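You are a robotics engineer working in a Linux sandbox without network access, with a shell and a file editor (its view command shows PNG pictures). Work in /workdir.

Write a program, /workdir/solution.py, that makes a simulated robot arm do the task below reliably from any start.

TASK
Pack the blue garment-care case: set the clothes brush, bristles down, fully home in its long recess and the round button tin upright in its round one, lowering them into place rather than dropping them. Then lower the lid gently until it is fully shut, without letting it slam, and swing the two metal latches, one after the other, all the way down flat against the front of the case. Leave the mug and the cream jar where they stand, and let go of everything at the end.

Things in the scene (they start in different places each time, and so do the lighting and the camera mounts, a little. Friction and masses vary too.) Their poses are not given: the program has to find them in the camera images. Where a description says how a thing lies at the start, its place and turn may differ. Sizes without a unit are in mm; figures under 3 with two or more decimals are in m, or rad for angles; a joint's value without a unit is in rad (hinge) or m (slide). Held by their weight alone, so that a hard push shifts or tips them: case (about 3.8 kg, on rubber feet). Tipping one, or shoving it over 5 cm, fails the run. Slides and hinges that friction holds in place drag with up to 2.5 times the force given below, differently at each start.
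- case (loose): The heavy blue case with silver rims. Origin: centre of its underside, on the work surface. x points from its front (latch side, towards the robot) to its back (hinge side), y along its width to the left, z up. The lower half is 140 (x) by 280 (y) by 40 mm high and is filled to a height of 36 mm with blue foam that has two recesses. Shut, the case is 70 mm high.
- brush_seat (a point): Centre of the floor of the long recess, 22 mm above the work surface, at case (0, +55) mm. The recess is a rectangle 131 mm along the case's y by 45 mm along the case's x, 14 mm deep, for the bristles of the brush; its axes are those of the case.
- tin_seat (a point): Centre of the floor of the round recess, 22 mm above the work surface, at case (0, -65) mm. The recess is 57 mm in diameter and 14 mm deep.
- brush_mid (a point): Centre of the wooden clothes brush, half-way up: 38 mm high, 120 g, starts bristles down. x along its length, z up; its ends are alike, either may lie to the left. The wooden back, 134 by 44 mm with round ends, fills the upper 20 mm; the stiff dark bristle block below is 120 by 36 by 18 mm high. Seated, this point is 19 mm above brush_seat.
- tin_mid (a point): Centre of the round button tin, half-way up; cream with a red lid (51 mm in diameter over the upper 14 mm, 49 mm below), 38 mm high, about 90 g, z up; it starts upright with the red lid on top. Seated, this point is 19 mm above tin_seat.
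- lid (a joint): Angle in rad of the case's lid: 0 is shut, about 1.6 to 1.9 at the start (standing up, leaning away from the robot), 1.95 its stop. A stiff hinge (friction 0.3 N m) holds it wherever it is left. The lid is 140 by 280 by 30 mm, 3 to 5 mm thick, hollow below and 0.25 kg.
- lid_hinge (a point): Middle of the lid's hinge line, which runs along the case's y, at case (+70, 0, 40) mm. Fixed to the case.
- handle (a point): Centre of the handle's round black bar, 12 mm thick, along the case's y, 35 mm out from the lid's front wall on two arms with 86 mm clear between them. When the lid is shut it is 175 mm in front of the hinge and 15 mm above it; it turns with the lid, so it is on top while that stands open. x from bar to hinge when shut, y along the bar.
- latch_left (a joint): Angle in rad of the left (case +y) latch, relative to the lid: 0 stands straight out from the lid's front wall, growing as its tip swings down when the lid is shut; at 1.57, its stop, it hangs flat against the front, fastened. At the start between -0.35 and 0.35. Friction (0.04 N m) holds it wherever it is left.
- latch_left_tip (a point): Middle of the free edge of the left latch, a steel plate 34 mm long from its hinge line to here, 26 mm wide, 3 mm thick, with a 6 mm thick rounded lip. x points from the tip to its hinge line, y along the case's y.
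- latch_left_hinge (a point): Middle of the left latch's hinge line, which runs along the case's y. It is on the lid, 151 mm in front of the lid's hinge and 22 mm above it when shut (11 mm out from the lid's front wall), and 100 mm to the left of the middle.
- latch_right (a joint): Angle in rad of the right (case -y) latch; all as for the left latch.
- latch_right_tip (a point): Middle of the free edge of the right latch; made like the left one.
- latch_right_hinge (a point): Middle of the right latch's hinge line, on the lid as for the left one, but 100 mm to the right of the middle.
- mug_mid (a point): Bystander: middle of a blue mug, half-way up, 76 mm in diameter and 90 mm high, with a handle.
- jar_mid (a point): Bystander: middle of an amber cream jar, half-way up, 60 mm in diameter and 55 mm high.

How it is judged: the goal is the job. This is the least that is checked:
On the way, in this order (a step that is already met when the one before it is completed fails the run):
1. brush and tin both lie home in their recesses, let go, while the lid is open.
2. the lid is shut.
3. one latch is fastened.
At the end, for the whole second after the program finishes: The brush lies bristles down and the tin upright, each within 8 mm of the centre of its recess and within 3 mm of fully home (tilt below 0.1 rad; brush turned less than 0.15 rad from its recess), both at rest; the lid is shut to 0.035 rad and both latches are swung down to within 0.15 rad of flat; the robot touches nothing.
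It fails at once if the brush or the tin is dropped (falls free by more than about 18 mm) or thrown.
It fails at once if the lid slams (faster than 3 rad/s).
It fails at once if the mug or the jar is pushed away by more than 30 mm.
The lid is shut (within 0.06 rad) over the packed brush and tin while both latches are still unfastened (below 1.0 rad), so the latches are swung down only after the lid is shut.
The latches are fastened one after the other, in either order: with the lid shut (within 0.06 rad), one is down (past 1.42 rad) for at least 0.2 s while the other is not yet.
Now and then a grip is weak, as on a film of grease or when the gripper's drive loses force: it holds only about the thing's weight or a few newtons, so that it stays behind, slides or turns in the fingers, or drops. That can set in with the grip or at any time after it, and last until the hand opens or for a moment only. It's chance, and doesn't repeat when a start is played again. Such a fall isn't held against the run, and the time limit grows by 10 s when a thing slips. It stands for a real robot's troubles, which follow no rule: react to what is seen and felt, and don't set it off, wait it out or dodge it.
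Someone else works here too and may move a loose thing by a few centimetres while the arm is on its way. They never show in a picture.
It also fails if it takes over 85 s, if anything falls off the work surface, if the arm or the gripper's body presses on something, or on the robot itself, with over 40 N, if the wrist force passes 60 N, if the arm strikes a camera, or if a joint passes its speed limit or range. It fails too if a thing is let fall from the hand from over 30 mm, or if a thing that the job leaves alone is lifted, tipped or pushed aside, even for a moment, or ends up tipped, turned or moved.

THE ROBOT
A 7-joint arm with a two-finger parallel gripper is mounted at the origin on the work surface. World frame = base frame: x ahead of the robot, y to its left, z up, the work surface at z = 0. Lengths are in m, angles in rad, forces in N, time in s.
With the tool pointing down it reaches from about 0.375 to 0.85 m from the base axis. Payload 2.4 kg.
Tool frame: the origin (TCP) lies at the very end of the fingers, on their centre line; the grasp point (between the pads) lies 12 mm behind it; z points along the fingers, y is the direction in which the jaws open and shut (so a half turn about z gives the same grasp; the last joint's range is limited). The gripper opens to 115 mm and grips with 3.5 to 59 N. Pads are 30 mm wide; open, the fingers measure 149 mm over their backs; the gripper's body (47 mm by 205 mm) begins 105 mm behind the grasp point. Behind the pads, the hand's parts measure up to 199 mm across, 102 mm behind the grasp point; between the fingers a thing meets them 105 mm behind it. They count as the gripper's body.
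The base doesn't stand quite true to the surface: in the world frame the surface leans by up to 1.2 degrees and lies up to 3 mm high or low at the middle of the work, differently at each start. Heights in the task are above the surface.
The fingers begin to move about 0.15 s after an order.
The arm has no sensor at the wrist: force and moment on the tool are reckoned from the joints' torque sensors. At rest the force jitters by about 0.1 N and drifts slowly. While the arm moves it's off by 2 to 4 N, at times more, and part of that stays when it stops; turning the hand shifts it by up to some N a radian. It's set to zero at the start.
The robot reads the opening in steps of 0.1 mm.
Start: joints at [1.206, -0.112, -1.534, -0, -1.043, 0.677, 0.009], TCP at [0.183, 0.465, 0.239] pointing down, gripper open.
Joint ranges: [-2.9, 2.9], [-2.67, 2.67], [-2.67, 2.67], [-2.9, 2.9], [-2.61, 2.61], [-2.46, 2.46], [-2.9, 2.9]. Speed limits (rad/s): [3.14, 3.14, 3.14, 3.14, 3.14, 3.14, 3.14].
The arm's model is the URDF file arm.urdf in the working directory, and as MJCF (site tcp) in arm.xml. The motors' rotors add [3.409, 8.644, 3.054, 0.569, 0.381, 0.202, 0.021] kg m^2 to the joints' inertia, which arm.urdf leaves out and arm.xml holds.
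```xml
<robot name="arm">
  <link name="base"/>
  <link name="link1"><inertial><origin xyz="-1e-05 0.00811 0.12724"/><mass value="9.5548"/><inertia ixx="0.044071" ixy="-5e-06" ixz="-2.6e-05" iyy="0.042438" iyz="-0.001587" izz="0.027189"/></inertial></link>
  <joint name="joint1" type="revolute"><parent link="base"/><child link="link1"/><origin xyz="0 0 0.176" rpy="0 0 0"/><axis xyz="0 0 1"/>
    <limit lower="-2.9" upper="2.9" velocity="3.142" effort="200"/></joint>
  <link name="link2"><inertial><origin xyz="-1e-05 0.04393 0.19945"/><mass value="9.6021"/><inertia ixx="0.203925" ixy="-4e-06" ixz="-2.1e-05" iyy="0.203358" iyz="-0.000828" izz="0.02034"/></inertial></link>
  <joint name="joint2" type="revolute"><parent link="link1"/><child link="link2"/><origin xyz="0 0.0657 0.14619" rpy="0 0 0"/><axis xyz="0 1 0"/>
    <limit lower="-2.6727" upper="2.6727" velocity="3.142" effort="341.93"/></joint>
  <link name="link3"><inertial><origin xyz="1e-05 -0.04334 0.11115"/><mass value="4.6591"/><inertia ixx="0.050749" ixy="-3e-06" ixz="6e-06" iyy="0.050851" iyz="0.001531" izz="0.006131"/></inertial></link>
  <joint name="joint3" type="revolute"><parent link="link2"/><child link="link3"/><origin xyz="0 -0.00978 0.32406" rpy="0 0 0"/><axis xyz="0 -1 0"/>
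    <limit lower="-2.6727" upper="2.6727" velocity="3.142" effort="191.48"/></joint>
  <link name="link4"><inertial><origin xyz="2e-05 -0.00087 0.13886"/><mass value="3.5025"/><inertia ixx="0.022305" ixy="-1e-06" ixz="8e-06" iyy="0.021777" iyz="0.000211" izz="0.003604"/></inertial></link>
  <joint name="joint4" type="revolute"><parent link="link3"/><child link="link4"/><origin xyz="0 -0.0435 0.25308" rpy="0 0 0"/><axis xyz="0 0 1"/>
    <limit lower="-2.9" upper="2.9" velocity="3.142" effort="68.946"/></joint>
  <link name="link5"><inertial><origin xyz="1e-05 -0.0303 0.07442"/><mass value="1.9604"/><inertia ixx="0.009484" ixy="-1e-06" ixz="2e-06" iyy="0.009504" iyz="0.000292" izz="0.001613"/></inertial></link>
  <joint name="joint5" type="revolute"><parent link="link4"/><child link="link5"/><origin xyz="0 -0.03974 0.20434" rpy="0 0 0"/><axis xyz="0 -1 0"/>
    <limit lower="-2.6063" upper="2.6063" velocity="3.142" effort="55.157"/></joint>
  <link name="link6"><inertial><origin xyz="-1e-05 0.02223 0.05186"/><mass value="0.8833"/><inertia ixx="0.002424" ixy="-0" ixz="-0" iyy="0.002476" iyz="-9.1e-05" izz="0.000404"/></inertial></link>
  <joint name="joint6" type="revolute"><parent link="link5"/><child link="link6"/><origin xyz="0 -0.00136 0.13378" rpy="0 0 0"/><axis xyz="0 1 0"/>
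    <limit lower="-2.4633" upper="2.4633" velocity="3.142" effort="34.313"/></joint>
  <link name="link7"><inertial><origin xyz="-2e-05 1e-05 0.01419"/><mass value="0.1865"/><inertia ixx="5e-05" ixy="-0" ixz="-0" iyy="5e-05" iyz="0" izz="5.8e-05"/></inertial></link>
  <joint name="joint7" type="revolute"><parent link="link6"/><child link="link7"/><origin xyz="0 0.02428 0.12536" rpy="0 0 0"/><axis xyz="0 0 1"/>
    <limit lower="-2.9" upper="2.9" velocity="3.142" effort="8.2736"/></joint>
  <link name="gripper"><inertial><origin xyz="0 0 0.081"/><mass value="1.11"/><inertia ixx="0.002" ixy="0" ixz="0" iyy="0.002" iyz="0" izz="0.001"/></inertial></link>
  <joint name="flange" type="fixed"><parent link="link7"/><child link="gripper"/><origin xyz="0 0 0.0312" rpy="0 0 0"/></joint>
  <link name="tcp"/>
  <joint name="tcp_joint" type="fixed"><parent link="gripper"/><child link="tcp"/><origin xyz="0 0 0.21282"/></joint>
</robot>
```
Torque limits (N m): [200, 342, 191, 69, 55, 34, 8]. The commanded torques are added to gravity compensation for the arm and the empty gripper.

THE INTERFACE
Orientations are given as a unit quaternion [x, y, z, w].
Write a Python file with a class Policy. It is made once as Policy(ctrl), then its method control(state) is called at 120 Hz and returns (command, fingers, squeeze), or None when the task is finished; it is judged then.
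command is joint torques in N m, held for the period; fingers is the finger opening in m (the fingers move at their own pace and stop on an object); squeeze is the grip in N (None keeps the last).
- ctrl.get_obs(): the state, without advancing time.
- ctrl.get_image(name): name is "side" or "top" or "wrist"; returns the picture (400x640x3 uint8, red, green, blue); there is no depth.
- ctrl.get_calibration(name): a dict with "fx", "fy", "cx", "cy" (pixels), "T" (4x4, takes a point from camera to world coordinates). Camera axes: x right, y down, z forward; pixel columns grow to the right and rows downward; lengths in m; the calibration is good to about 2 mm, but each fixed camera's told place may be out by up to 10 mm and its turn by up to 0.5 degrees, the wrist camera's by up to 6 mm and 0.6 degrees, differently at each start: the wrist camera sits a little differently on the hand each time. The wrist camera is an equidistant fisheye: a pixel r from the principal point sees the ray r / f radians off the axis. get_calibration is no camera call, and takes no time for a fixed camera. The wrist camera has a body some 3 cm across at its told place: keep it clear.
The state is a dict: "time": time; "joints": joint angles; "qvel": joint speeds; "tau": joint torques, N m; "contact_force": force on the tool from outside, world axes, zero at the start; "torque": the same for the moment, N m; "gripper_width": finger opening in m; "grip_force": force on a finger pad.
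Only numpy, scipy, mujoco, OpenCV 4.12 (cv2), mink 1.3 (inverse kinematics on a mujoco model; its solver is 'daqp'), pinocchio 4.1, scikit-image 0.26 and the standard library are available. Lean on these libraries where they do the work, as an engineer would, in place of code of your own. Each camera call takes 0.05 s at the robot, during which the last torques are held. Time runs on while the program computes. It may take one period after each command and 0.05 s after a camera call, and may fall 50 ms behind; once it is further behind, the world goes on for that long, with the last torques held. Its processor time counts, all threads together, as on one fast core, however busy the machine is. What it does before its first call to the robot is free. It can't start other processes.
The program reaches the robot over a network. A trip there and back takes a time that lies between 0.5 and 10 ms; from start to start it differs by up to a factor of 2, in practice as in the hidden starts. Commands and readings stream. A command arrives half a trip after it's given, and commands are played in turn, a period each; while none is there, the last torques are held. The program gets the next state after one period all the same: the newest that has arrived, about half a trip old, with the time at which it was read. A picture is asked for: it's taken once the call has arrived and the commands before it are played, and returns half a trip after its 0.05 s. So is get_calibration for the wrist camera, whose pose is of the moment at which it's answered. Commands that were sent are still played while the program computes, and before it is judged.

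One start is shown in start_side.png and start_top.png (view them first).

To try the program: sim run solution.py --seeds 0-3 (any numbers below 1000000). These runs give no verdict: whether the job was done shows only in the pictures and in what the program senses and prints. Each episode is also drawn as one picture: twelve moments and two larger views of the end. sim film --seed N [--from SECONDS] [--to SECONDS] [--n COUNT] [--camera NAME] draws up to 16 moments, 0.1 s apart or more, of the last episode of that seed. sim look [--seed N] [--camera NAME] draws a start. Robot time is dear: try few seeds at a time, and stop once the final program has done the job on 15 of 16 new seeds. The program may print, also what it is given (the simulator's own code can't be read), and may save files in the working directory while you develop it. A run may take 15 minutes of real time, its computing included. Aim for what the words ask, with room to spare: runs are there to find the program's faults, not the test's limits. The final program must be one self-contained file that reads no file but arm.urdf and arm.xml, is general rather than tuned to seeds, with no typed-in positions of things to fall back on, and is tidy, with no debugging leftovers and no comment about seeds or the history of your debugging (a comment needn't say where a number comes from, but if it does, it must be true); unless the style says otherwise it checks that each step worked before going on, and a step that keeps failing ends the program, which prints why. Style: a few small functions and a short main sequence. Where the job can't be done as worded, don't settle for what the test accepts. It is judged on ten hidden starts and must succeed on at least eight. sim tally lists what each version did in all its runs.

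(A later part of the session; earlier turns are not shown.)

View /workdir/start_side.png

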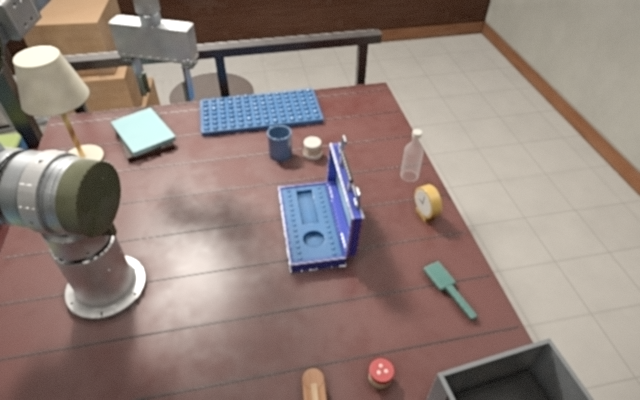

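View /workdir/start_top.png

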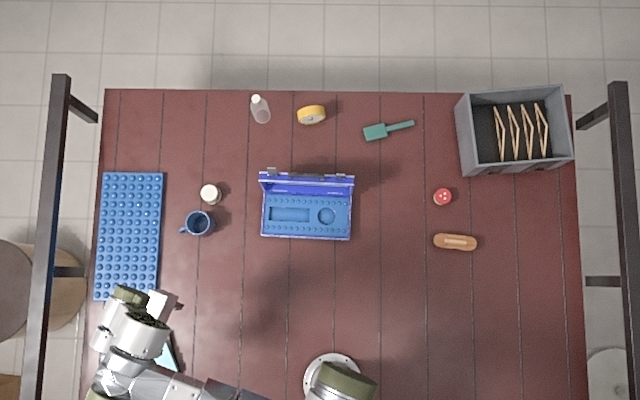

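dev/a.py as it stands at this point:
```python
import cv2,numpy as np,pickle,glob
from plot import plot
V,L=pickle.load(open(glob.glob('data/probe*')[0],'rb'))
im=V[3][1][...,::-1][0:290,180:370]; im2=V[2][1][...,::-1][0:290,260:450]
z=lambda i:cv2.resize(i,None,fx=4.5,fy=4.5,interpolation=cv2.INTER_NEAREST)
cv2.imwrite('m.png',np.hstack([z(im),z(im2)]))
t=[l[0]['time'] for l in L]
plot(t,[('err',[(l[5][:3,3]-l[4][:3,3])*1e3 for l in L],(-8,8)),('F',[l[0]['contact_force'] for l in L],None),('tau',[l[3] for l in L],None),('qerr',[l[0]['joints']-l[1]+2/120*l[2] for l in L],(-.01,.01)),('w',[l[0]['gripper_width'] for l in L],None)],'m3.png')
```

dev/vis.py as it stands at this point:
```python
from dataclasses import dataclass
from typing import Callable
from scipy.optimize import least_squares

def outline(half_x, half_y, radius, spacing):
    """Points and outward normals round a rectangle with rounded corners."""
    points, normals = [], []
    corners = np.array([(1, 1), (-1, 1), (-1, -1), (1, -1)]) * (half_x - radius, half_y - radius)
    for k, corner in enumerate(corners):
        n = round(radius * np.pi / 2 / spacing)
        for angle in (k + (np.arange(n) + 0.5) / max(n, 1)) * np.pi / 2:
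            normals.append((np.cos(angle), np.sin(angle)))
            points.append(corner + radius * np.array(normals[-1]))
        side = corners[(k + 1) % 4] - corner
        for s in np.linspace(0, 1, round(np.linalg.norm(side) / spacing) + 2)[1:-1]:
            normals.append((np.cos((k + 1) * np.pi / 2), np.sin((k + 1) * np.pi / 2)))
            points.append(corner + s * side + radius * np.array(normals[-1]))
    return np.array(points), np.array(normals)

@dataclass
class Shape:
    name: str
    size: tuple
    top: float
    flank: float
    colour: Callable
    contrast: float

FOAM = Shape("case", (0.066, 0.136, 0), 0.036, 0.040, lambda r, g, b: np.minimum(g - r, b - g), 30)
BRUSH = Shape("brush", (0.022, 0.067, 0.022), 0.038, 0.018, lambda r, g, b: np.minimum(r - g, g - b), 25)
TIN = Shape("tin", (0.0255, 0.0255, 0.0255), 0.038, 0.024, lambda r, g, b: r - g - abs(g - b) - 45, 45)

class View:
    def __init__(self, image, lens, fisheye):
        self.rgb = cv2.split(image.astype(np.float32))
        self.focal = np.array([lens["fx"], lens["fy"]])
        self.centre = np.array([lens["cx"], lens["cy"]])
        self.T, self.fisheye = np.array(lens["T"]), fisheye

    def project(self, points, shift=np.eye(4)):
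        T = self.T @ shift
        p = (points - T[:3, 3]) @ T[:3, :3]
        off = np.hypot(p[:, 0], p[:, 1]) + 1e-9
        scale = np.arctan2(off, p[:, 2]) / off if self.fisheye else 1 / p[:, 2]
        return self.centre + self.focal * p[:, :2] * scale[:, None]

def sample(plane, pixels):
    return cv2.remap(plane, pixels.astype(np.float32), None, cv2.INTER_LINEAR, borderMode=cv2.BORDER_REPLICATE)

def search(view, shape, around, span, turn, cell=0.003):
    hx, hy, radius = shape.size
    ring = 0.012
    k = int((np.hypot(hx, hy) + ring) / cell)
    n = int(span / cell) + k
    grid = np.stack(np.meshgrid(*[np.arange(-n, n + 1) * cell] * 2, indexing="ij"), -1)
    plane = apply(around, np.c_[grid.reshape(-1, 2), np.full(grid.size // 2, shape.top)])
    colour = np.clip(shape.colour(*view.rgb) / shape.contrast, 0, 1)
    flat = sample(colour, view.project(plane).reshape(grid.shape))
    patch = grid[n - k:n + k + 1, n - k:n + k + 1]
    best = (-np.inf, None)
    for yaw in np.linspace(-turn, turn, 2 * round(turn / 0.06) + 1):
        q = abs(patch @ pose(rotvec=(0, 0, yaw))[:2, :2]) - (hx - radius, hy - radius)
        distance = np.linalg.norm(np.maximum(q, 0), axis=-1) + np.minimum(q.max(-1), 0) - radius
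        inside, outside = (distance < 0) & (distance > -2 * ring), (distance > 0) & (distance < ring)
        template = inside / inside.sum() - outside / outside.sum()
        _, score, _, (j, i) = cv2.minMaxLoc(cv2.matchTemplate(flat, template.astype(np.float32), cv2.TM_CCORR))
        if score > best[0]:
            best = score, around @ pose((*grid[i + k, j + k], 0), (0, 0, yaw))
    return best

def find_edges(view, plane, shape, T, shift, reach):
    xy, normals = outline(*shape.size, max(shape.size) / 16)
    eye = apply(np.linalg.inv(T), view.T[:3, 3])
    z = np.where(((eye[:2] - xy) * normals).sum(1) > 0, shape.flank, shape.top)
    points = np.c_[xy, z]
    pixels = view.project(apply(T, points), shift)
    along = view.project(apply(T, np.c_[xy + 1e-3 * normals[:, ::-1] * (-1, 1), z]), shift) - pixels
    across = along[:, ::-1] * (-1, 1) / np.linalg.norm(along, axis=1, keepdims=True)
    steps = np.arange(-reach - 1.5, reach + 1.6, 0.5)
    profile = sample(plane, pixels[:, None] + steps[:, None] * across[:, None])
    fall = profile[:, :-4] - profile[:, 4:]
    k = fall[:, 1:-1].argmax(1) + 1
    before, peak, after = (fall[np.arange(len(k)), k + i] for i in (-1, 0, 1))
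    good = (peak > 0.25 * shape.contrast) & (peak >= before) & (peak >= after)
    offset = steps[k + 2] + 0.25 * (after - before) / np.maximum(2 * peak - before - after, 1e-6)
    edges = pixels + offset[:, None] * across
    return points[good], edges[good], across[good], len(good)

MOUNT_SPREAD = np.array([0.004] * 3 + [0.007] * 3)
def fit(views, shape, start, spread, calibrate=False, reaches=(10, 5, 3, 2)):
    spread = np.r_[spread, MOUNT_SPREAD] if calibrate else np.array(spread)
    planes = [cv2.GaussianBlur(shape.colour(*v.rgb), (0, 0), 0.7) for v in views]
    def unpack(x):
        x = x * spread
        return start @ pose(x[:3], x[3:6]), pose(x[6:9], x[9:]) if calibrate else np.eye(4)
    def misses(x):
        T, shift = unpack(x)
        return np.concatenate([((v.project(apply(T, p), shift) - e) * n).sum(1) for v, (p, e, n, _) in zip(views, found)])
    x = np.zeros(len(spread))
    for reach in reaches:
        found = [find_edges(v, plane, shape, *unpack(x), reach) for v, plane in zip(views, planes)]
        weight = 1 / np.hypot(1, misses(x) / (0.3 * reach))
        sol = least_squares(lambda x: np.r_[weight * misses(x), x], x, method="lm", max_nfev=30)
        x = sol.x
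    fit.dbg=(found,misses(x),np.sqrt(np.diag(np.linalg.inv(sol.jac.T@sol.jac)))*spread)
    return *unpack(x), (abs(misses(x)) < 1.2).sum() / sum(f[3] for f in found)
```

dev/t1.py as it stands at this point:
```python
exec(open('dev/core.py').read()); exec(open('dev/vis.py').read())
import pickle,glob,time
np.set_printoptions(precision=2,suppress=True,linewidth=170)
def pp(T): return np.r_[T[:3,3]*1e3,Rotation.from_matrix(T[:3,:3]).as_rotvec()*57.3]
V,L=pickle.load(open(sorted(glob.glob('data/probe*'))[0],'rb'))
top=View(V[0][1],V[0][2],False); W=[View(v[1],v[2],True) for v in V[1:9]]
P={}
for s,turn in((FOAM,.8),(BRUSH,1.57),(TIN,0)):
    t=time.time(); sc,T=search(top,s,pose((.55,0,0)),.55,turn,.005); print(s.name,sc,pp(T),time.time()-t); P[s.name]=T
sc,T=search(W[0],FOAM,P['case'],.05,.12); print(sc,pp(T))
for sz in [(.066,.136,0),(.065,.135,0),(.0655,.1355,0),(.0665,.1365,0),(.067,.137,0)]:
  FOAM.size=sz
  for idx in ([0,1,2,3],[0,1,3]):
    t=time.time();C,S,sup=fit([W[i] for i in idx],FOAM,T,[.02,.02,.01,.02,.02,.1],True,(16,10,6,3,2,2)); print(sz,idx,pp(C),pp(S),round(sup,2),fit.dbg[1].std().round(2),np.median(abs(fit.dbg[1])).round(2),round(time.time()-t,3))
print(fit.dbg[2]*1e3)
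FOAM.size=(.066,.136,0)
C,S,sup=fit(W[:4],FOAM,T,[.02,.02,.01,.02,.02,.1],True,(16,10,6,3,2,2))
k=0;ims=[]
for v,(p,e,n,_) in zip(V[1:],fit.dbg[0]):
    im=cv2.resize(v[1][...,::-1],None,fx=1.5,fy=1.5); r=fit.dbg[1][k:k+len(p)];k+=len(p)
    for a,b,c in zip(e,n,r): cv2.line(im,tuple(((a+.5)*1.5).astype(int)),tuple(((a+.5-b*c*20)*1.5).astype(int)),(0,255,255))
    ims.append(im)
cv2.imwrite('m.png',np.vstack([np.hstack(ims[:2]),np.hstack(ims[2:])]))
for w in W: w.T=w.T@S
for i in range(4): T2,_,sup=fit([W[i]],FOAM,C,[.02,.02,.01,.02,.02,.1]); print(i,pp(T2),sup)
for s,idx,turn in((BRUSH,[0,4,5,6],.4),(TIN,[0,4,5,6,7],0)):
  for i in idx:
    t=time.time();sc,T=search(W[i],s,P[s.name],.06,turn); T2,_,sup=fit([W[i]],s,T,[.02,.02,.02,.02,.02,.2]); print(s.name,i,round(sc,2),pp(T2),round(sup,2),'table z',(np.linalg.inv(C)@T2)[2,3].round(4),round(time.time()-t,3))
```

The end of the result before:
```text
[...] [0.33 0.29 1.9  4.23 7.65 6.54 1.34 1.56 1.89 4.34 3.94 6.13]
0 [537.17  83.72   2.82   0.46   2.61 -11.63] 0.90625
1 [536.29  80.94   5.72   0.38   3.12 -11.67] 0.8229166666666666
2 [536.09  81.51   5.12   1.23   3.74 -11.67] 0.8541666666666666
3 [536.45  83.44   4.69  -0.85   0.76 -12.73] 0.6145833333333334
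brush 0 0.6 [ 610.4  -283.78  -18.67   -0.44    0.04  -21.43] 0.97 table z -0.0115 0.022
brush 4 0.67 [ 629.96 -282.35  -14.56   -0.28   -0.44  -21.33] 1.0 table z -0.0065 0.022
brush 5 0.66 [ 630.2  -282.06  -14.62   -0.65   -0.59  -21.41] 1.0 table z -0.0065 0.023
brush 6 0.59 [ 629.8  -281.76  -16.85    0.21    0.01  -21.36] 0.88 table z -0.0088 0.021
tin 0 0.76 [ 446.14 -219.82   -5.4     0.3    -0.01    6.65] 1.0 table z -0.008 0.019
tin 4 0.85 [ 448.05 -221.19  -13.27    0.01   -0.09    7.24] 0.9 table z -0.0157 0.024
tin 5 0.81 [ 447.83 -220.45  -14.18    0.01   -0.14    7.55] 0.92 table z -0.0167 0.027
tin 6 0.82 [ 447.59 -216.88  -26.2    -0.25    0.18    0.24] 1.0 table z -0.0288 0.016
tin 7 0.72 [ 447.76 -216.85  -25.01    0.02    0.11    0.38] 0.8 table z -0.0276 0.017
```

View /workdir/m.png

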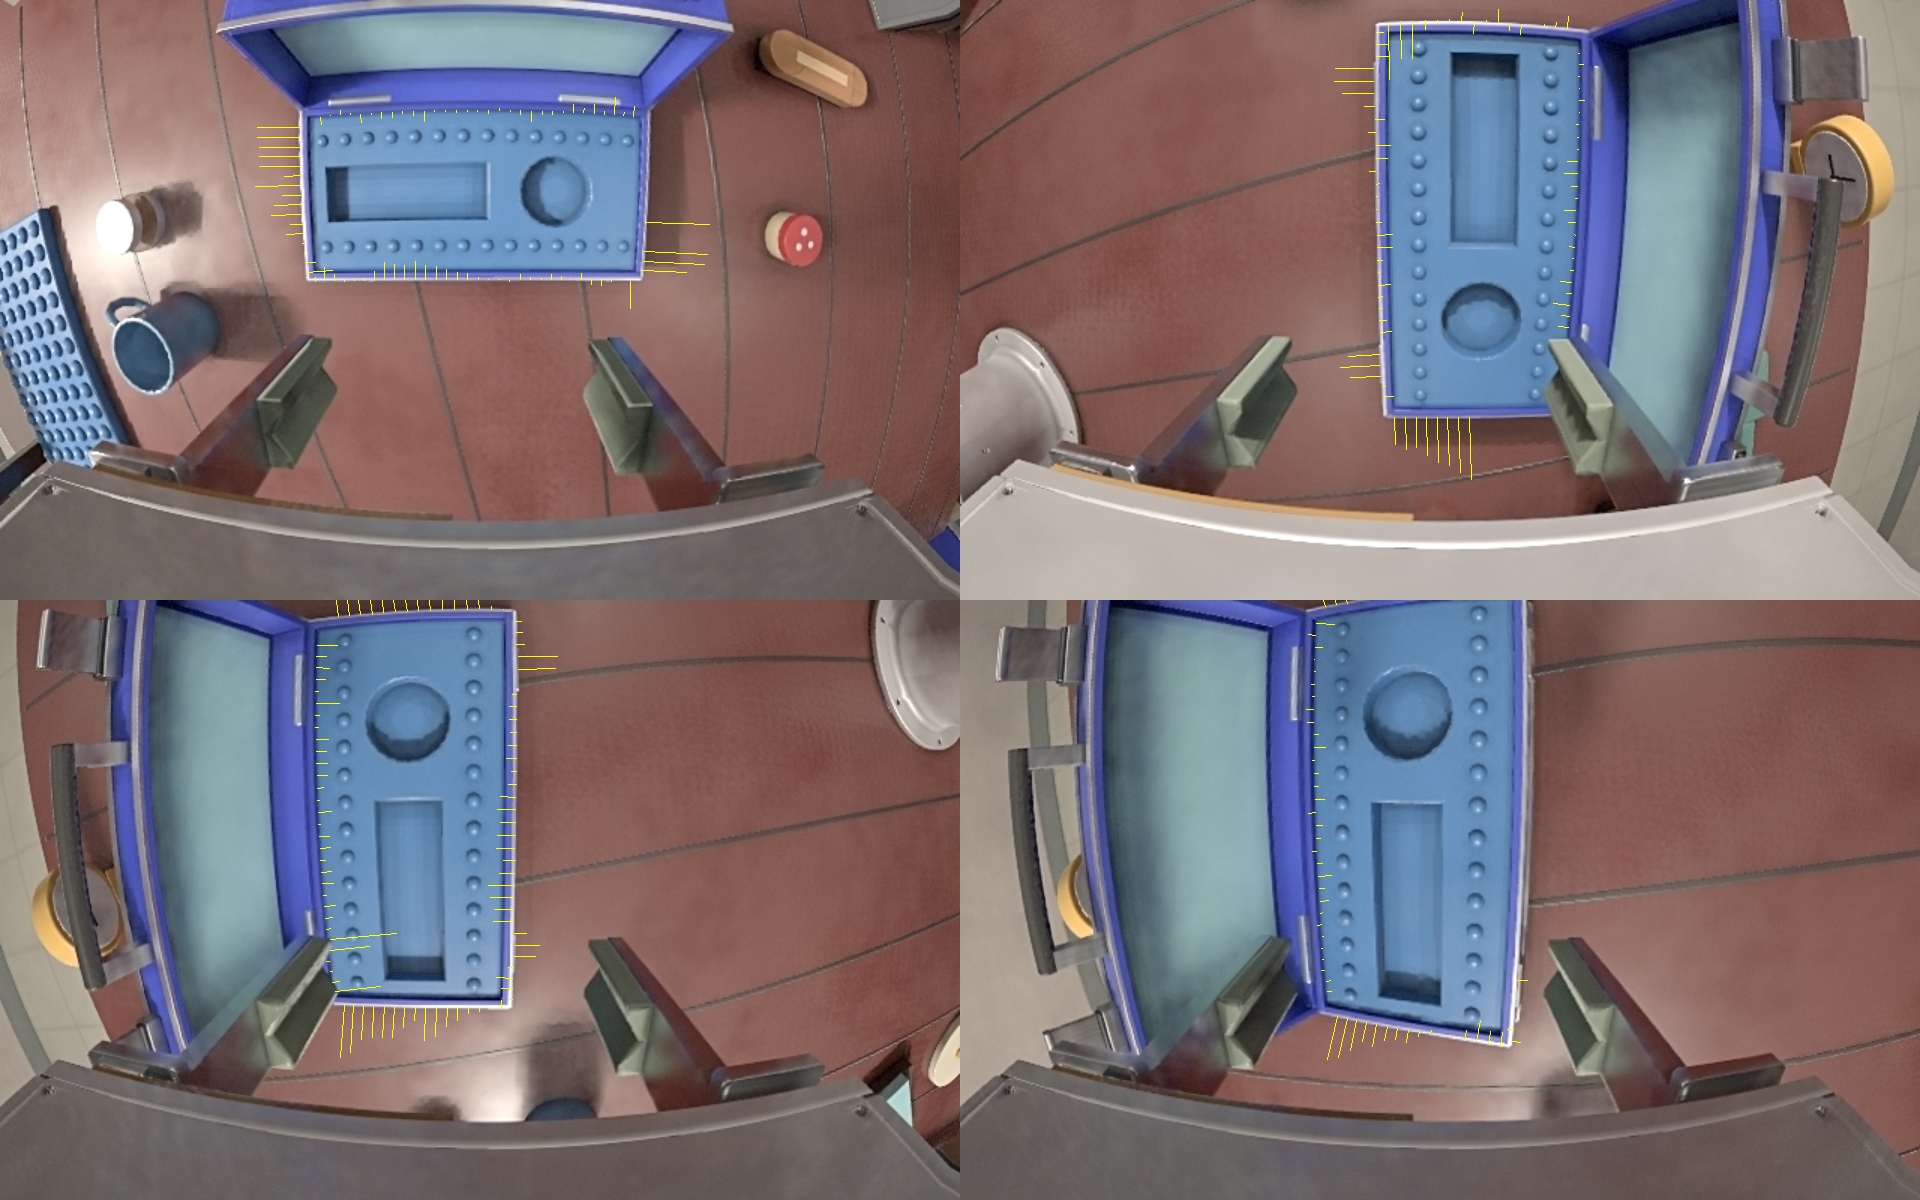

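```bash
cd /workdir; sed -i 's/cv2.GaussianBlur(shape.colour(\*v.rgb), (0, 0), 0.7)/cv2.GaussianBlur(np.maximum(shape.colour(*v.rgb), 0), (0, 0), 0.7)/' dev/vis.py; python dev/t1.py
```

View /workdir/m.png

```text
case 0.6744909286499023 [555.    80.     0.     0.     0.   -10.58] 0.041173458099365234
brush 0.6032095551490784 [ 620.   -275.      0.      0.      0.    -20.76] 0.023720502853393555
tin 0.6963208913803101 [ 460. -220.    0.    0.    0.    0.] 0.0040090084075927734
0.8125225901603699 [536.2   77.41   0.     0.     0.   -10.58]
(0.066, 0.136, 0) [0, 1, 2, 3] [542.81  77.92  -2.23   0.61   0.69 -11.82] [-1.83 -2.64 -4.63  0.46  0.05 -0.06] 0.89 0.48 0.27 0.07
(0.066, 0.136, 0) [0, 1, 3] [542.67  78.43  -0.17   0.44   0.66 -11.98] [-2.07 -1.67 -6.2   0.51  0.01  0.05] 0.9 0.43 0.3 0.055
(0.065, 0.135, 0) [0, 1, 2, 3] [542.7   78.58  -1.66   0.4    0.19 -11.87] [-0.61 -3.06 -1.61  0.42 -0.18 -0.09] 0.93 0.36 0.2 0.059
(0.065, 0.135, 0) [0, 1, 3] [542.39  78.82   0.95   0.39   0.26 -11.89] [-1.68 -2.59 -3.93  0.38 -0.07 -0.05] 0.93 0.33 0.18 0.05
(0.0655, 0.1355, 0) [0, 1, 2, 3] [542.72  78.32  -1.94   0.49   0.45 -11.91] [-0.87 -2.73 -3.    0.45 -0.14 -0.03] 0.93 0.4 0.24 0.061
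(0.0655, 0.1355, 0) [0, 1, 3] [542.45  78.73   1.03   0.37   0.48 -11.95] [-1.89 -1.61 -5.59  0.49 -0.05  0.01] 0.94 0.34 0.23 0.049
(0.0665, 0.1365, 0) [0, 1, 2, 3] [542.9   77.77  -2.64   0.66   0.94 -11.81] [-2.06 -2.19 -5.87  0.51  0.09 -0.06] 0.88 0.56 0.38 0.07
(0.0665, 0.1365, 0) [0, 1, 3] [542.82  78.28  -0.8    0.5    0.86 -11.99] [-2.16 -1.37 -7.28  0.57  0.03  0.08] 0.89 0.53 0.37 0.059
(0.067, 0.137, 0) [0, 1, 2, 3] [542.94  77.66  -3.06   0.7    1.29 -11.83] [-2.24 -1.72 -6.93  0.56  0.13 -0.03] 0.87 0.66 0.51 0.073
(0.067, 0.137, 0) [0, 1, 3] [543.04  78.2   -1.91   0.48   1.1  -11.99] [-1.91 -1.28 -7.82  0.6   0.01  0.07] 0.86 0.64 0.48 0.058
[0.36 0.35 2.03 4.67 6.13 6.6  1.36 1.73 1.93 4.35 3.9  6.24]
0 [542.77  77.94  -1.88   0.39   0.24 -11.79] 1.0
1 [542.8   78.86  -2.55   0.28   1.6  -11.96] 0.8229166666666666
2 [542.38  77.68  -2.53   0.99   1.79 -11.73] 0.9270833333333334
3 [542.34  78.26  -1.1    0.59   1.06 -11.82] 0.90625
brush 0 0.55 [ 612.65 -285.41   -7.88   -0.47    0.07  -21.65] 0.95 table z -0.0006 0.023
brush 4 0.69 [ 628.4  -284.7    -2.14   -0.36   -0.38  -21.45] 1.0 table z 0.0053 0.022
brush 5 0.69 [ 628.65 -284.21   -2.26   -0.71   -0.7   -21.52] 1.0 table z 0.0052 0.022
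brush 6 0.54 [ 629.17 -284.81   -3.68    0.2    -0.    -21.4 ] 0.88 table z 0.0038 0.022
tin 0 0.76 [ 443.89 -232.71   -9.3     0.56   -0.51   -5.73] 1.0 table z -0.0045 0.021
tin 4 0.81 [ 436.2  -213.    -20.95   -0.29   -0.46    0.81] 0.98 table z -0.0164 0.019
tin 5 0.79 [ 438.08 -214.04  -15.1    -0.32   -0.59   -0.54] 0.98 table z -0.0105 0.021
tin 6 0.86 [ 447.17 -218.5   -16.71   -0.34    0.04    0.16] 0.98 table z -0.012 0.02
tin 7 0.76 [ 447.35 -218.58  -15.18   -0.11   -0.04   -0.02] 0.78 table z -0.0105 0.016
```

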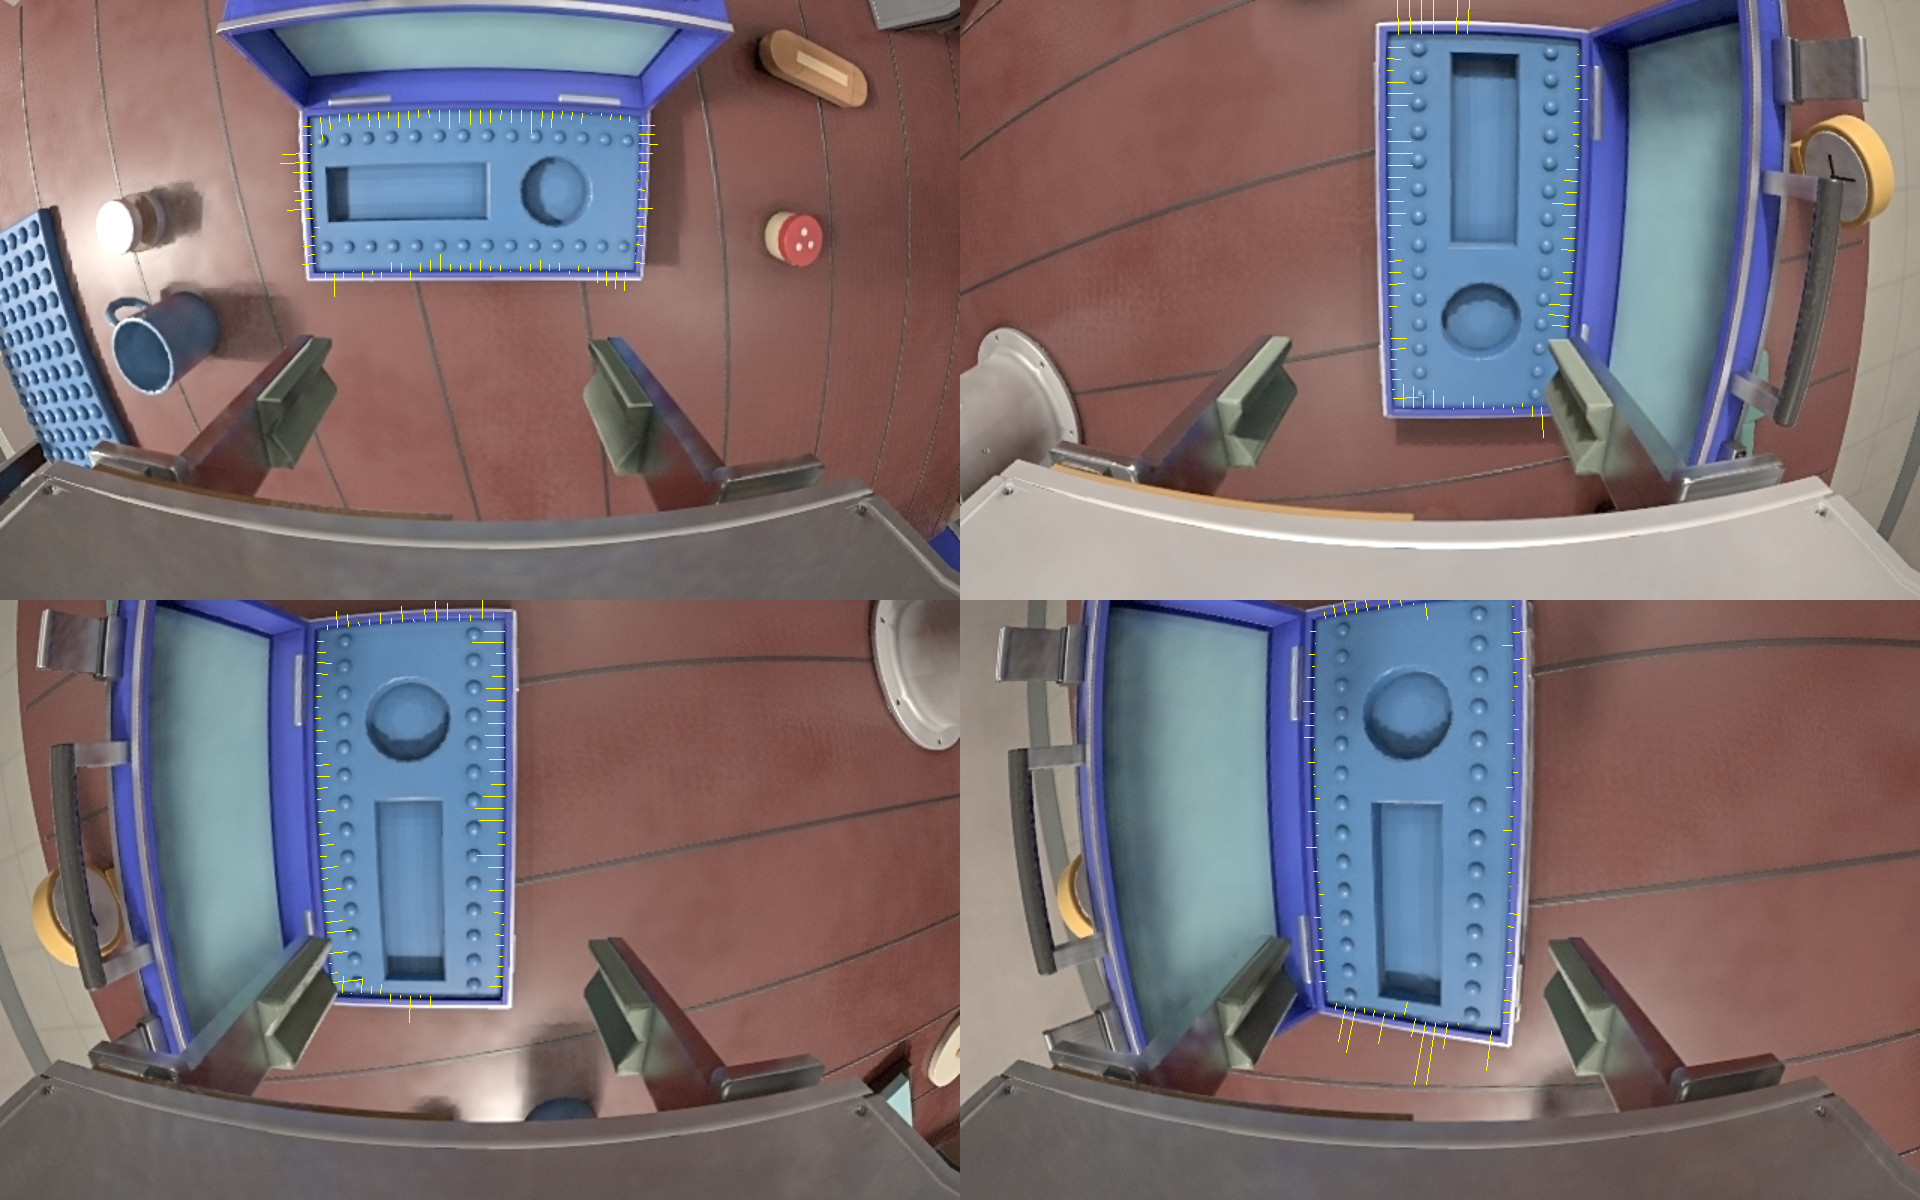

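```bash
cd /workdir; cat > dev/a.py <<'E'
import cv2,numpy as np,pickle,glob
np.set_printoptions(linewidth=200)
V,L=pickle.load(open(glob.glob('data/probe*')[0],'rb'))
im=V[7][1]; print(im[210,288:302].T); print(im[210,344:358].T)
im=V[3][1]; print(im[150,205:219].T); print(im[150,332:346].T)
im=V[6][1]; print(im[200,255:267].T)
z=lambda i:cv2.resize(i[...,::-1],None,fx=7,fy=7,interpolation=cv2.INTER_NEAREST)
cv2.imwrite('m.png',np.hstack([z(V[7][1][160:260,275:375]),z(V[6][1][160:260,470:570])]))
E
python dev/a.py
```

View /workdir/m.png

```text
[[145 142 144 144 156 179 213 237 243 243 245 245 247 245]
 [104 100 100  95  96 105 124 134 132 128 129 128 130 129]
 [ 97  93  93  88  90  99 119 130 129 125 126 125 127 125]]
[[242 240 242 240 240 236 214 195 171 153 150 152 149 150]
 [123 121 124 123 126 131 122 118 109 102 106 111 109 110]
 [120 118 120 120 123 127 117 113 103  95  99 103 101 102]]
[[ 49  59  78  82  81  63  32  46  79  93  94  95  95  97]
 [ 59  68  87  93  93  77  51  71 110 128 133 136 137 139]
 [145 155 175 180 176 153 116 126 158 172 175 177 179 181]]
[[105  96  85  52  48  80 100  98  99 164 187 176 101 109]
 [143 132 117  79  69  95 111 107 103 164 181 161  77  78]
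 [186 178 168 139 139 174 193 184 168 209 207 171  78  75]]
[[ 89  86  91  88  86  78 160 206 218 215 211 215]
 [ 56  55  61  57  53  42 120 162 170 166 161 164]
 [ 50  49  54  49  41  25  96 131 135 127 121 124]]
```

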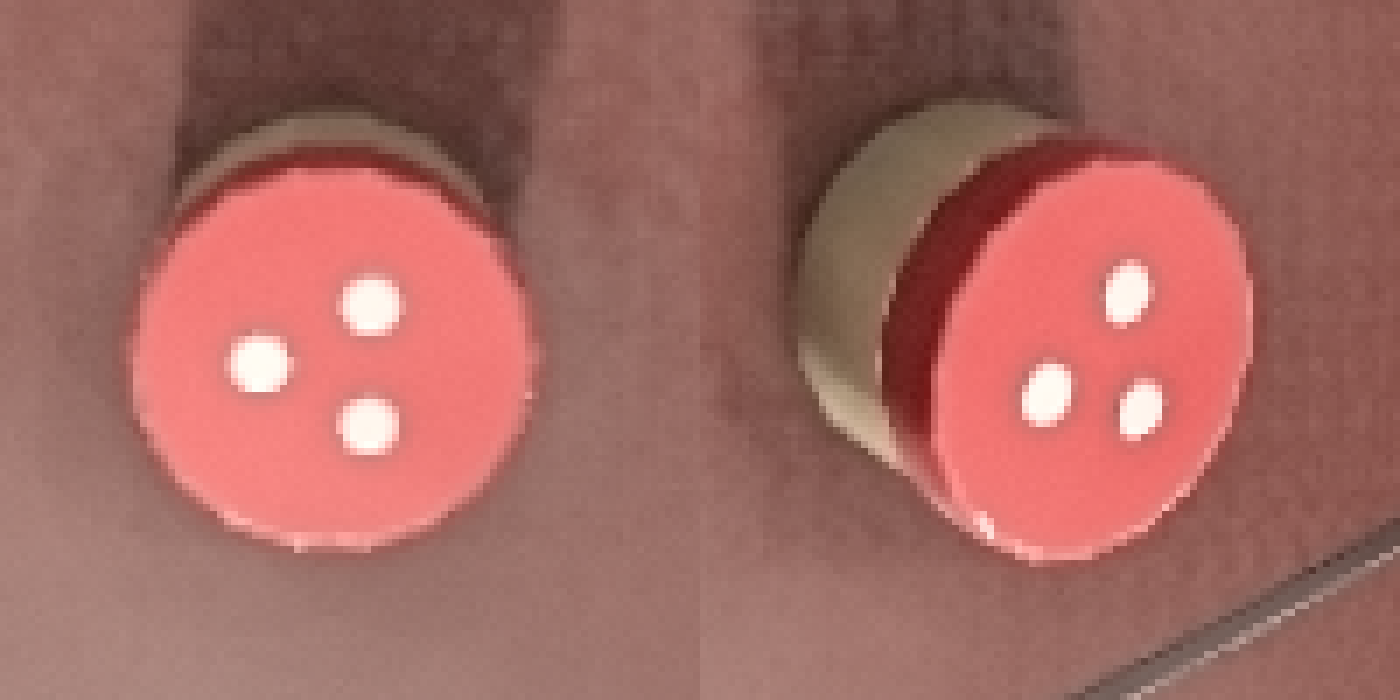

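```bash
cd /workdir; for s in $(seq 100 139); do sim look --seed $s --camera top >/dev/null; done; cat > dev/a.py <<'E'
exec(open('dev/core.py').read()); exec(open('dev/vis.py').read())
import pickle,glob
V,L=pickle.load(open(glob.glob('data/probe*')[0],'rb'))
w=View(V[5][1],V[5][2],True)
r=least_squares(lambda x:np.r_[w.project(np.array([[x[0],x[1],x[2]]]))[0]-np.array([183,83])/1.5,w.project(np.array([[x[0],x[1],-.003]]))[0]-np.array([315,118])/1.5],[.7,-.45,.1]);print('bin',r.x,r.fun)
ims=[cv2.imread(f'pics/look_{i}.png') for i in range(14,54)]
cv2.imwrite('m.png',np.vstack([np.hstack([i[85:285,160:530] for i in ims[k:k+5]]) for k in range(0,40,5)]))
np.set_printoptions(precision=2,suppress=True,linewidth=170)
for im in ims:
    top=View(im[...,::-1],V[0][2],False);o=[]
    for s,turn in((FOAM,.8),(BRUSH,1.57),(TIN,0)):
        sc,T=search(top,s,pose((.55,0,0)),.55,turn,.005); o+=[sc,*T[:2,3],yaw_of(T)]
    print(np.array(o),round(np.hypot(o[5]-o[9],o[6]-o[10]),3))
E
python dev/a.py
```

View /workdir/m.png

```text
bin [ 0.66469986 -0.41722693  0.14630306] [-0.13381573  0.62377884  0.30549002 -1.11954822]
[ 0.68  0.54  0.15 -0.18  0.61  0.43 -0.24  0.24  0.72  0.65 -0.3   0.  ] 0.228
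[ 0.61  0.59  0.04  0.06  0.51  0.62 -0.32 -0.24  0.74  0.4  -0.33  0.  ] 0.23
[ 0.72  0.57  0.06 -0.06  0.56  0.6  -0.32  0.18  0.7   0.44 -0.34  0.  ] 0.166
[ 0.67  0.54  0.1   0.18  0.56  0.47 -0.38  0.18  0.71  0.64 -0.24  0.  ] 0.213
[ 0.64  0.56  0.1  -0.18  0.61  0.46 -0.32 -0.06  0.73  0.61 -0.22  0.  ] 0.18
[ 0.66  0.59  0.08  0.    0.54  0.9   0.07  0.24  0.77  0.49 -0.3   0.  ] 0.556
[ 0.67  0.59  0.03  0.    0.61  0.54 -0.3  -0.18  0.65  0.67 -0.28  0.  ] 0.136
[ 0.66  0.55  0.06  0.12  0.61  0.63 -0.18  0.48  0.64  0.43 -0.38  0.  ] 0.283
[ 0.62  0.54  0.1  -0.06  0.62  0.56 -0.31  0.42  0.56  0.46 -0.38  0.  ] 0.123
[ 0.65  0.59  0.11 -0.06  0.61  0.43 -0.32 -0.18  0.73  0.68 -0.25  0.  ] 0.258
[ 0.66  0.55  0.07  0.    0.61  0.43 -0.23  0.24  0.73  0.6  -0.31  0.  ] 0.19
[ 0.68  0.58  0.01  0.12  0.54  0.43 -0.31  0.54  0.74  0.57 -0.33  0.  ] 0.136
[ 0.66  0.55  0.17 -0.25  0.56  0.46 -0.33 -0.36  0.72  0.66 -0.31  0.  ] 0.201
[ 0.72  0.53  0.04  0.06  0.61  0.66 -0.23 -0.24  0.71  0.4  -0.29  0.  ] 0.268
[ 0.62  0.54  0.04  0.12  0.59  0.41 -0.27  0.18  0.67  0.6  -0.41  0.  ] 0.24
[ 0.61  0.61  0.04  0.18  0.54  0.59 -0.33 -0.18  0.64  0.43 -0.33  0.  ] 0.155
[ 0.64  0.53  0.07  0.25  0.56  0.7  -0.27  0.06  0.71  0.49 -0.27  0.  ] 0.21
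[ 0.65  0.54  0.01 -0.06  0.57  0.55 -0.3  -0.06  0.69  0.41 -0.39  0.  ] 0.171
[ 0.63  0.61  0.06 -0.12  0.57  0.69 -0.28  0.6   0.73  0.45 -0.35  0.  ] 0.255
[ 0.57  0.6   0.04 -0.18  0.55  0.53 -0.37 -0.42  0.68  0.63 -0.26  0.  ] 0.156
[ 0.68  0.56  0.    0.12  0.61  0.4  -0.34 -0.24  0.76  0.61 -0.3   0.  ] 0.217
[ 0.69  0.54  0.04  0.06  0.58  0.58 -0.29  0.06  0.66  0.46 -0.24  0.  ] 0.125
[ 0.71  0.61  0.01 -0.12  0.58  0.48 -0.33 -0.42  0.23  0.7  -0.19  0.  ] 0.257
[ 0.68  0.53  0.04 -0.12  0.6   0.67 -0.27 -0.06  0.74  0.48 -0.29  0.  ] 0.196
[ 0.66  0.57  0.04  0.12  0.59  0.49 -0.26  0.24  0.75  0.6  -0.37  0.  ] 0.159
[ 0.67  0.58  0.12 -0.12  0.58  0.68 -0.34  0.48  0.64  0.42 -0.23  0.  ] 0.28
[ 0.66  0.58  0.09  0.25  0.59  0.49 -0.33  0.36  0.75  0.64 -0.36  0.  ] 0.155
[ 0.62  0.53  0.1   0.18  0.61  0.46 -0.32  0.36  0.72  0.65 -0.32  0.  ] 0.185
[ 0.66  0.61  0.04  0.    0.64  0.5  -0.32  0.24  0.66  0.67 -0.34  0.  ] 0.176
[ 0.64  0.57  0.06  0.25  0.57  0.59 -0.29 -0.12  0.69  0.42 -0.26  0.  ] 0.178
[ 0.67  0.52  0.06 -0.06  0.6   0.43 -0.28  0.06  0.71  0.61 -0.35  0.  ] 0.192
[ 0.71  0.58  0.06 -0.18  0.59  0.5  -0.23  0.18  0.71  0.66 -0.33  0.  ] 0.193
[ 0.7   0.49  0.09  0.25  0.58  0.48 -0.26  0.66  0.74  0.61 -0.29  0.  ] 0.138
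[ 0.72  0.54  0.03  0.06  0.61  0.63 -0.31  0.24  0.71  0.47 -0.38  0.  ] 0.173
[ 0.68  0.55  0.06  0.18  0.59  0.48 -0.3   0.12  0.63  0.63 -0.24  0.  ] 0.164
[ 0.61  0.56 -0.01  0.25  0.64  0.44 -0.38 -0.06  0.34  0.6  -0.27  0.  ] 0.201
[ 0.65  0.57  0.03 -0.06  0.51  0.63 -0.26 -0.24  0.65  0.49 -0.3   0.  ] 0.147
[ 0.66  0.56  0.01  0.06  0.59  0.42 -0.38 -0.12  0.75  0.63 -0.26  0.  ] 0.246
[ 0.69  0.56  0.15  0.25  0.58  0.58 -0.29 -0.36  0.5   0.49 -0.24  0.  ] 0.101
[ 0.67  0.54  0.1  -0.25  0.53  0.59 -0.29 -0.18  0.64  0.47 -0.34  0.  ] 0.128
```

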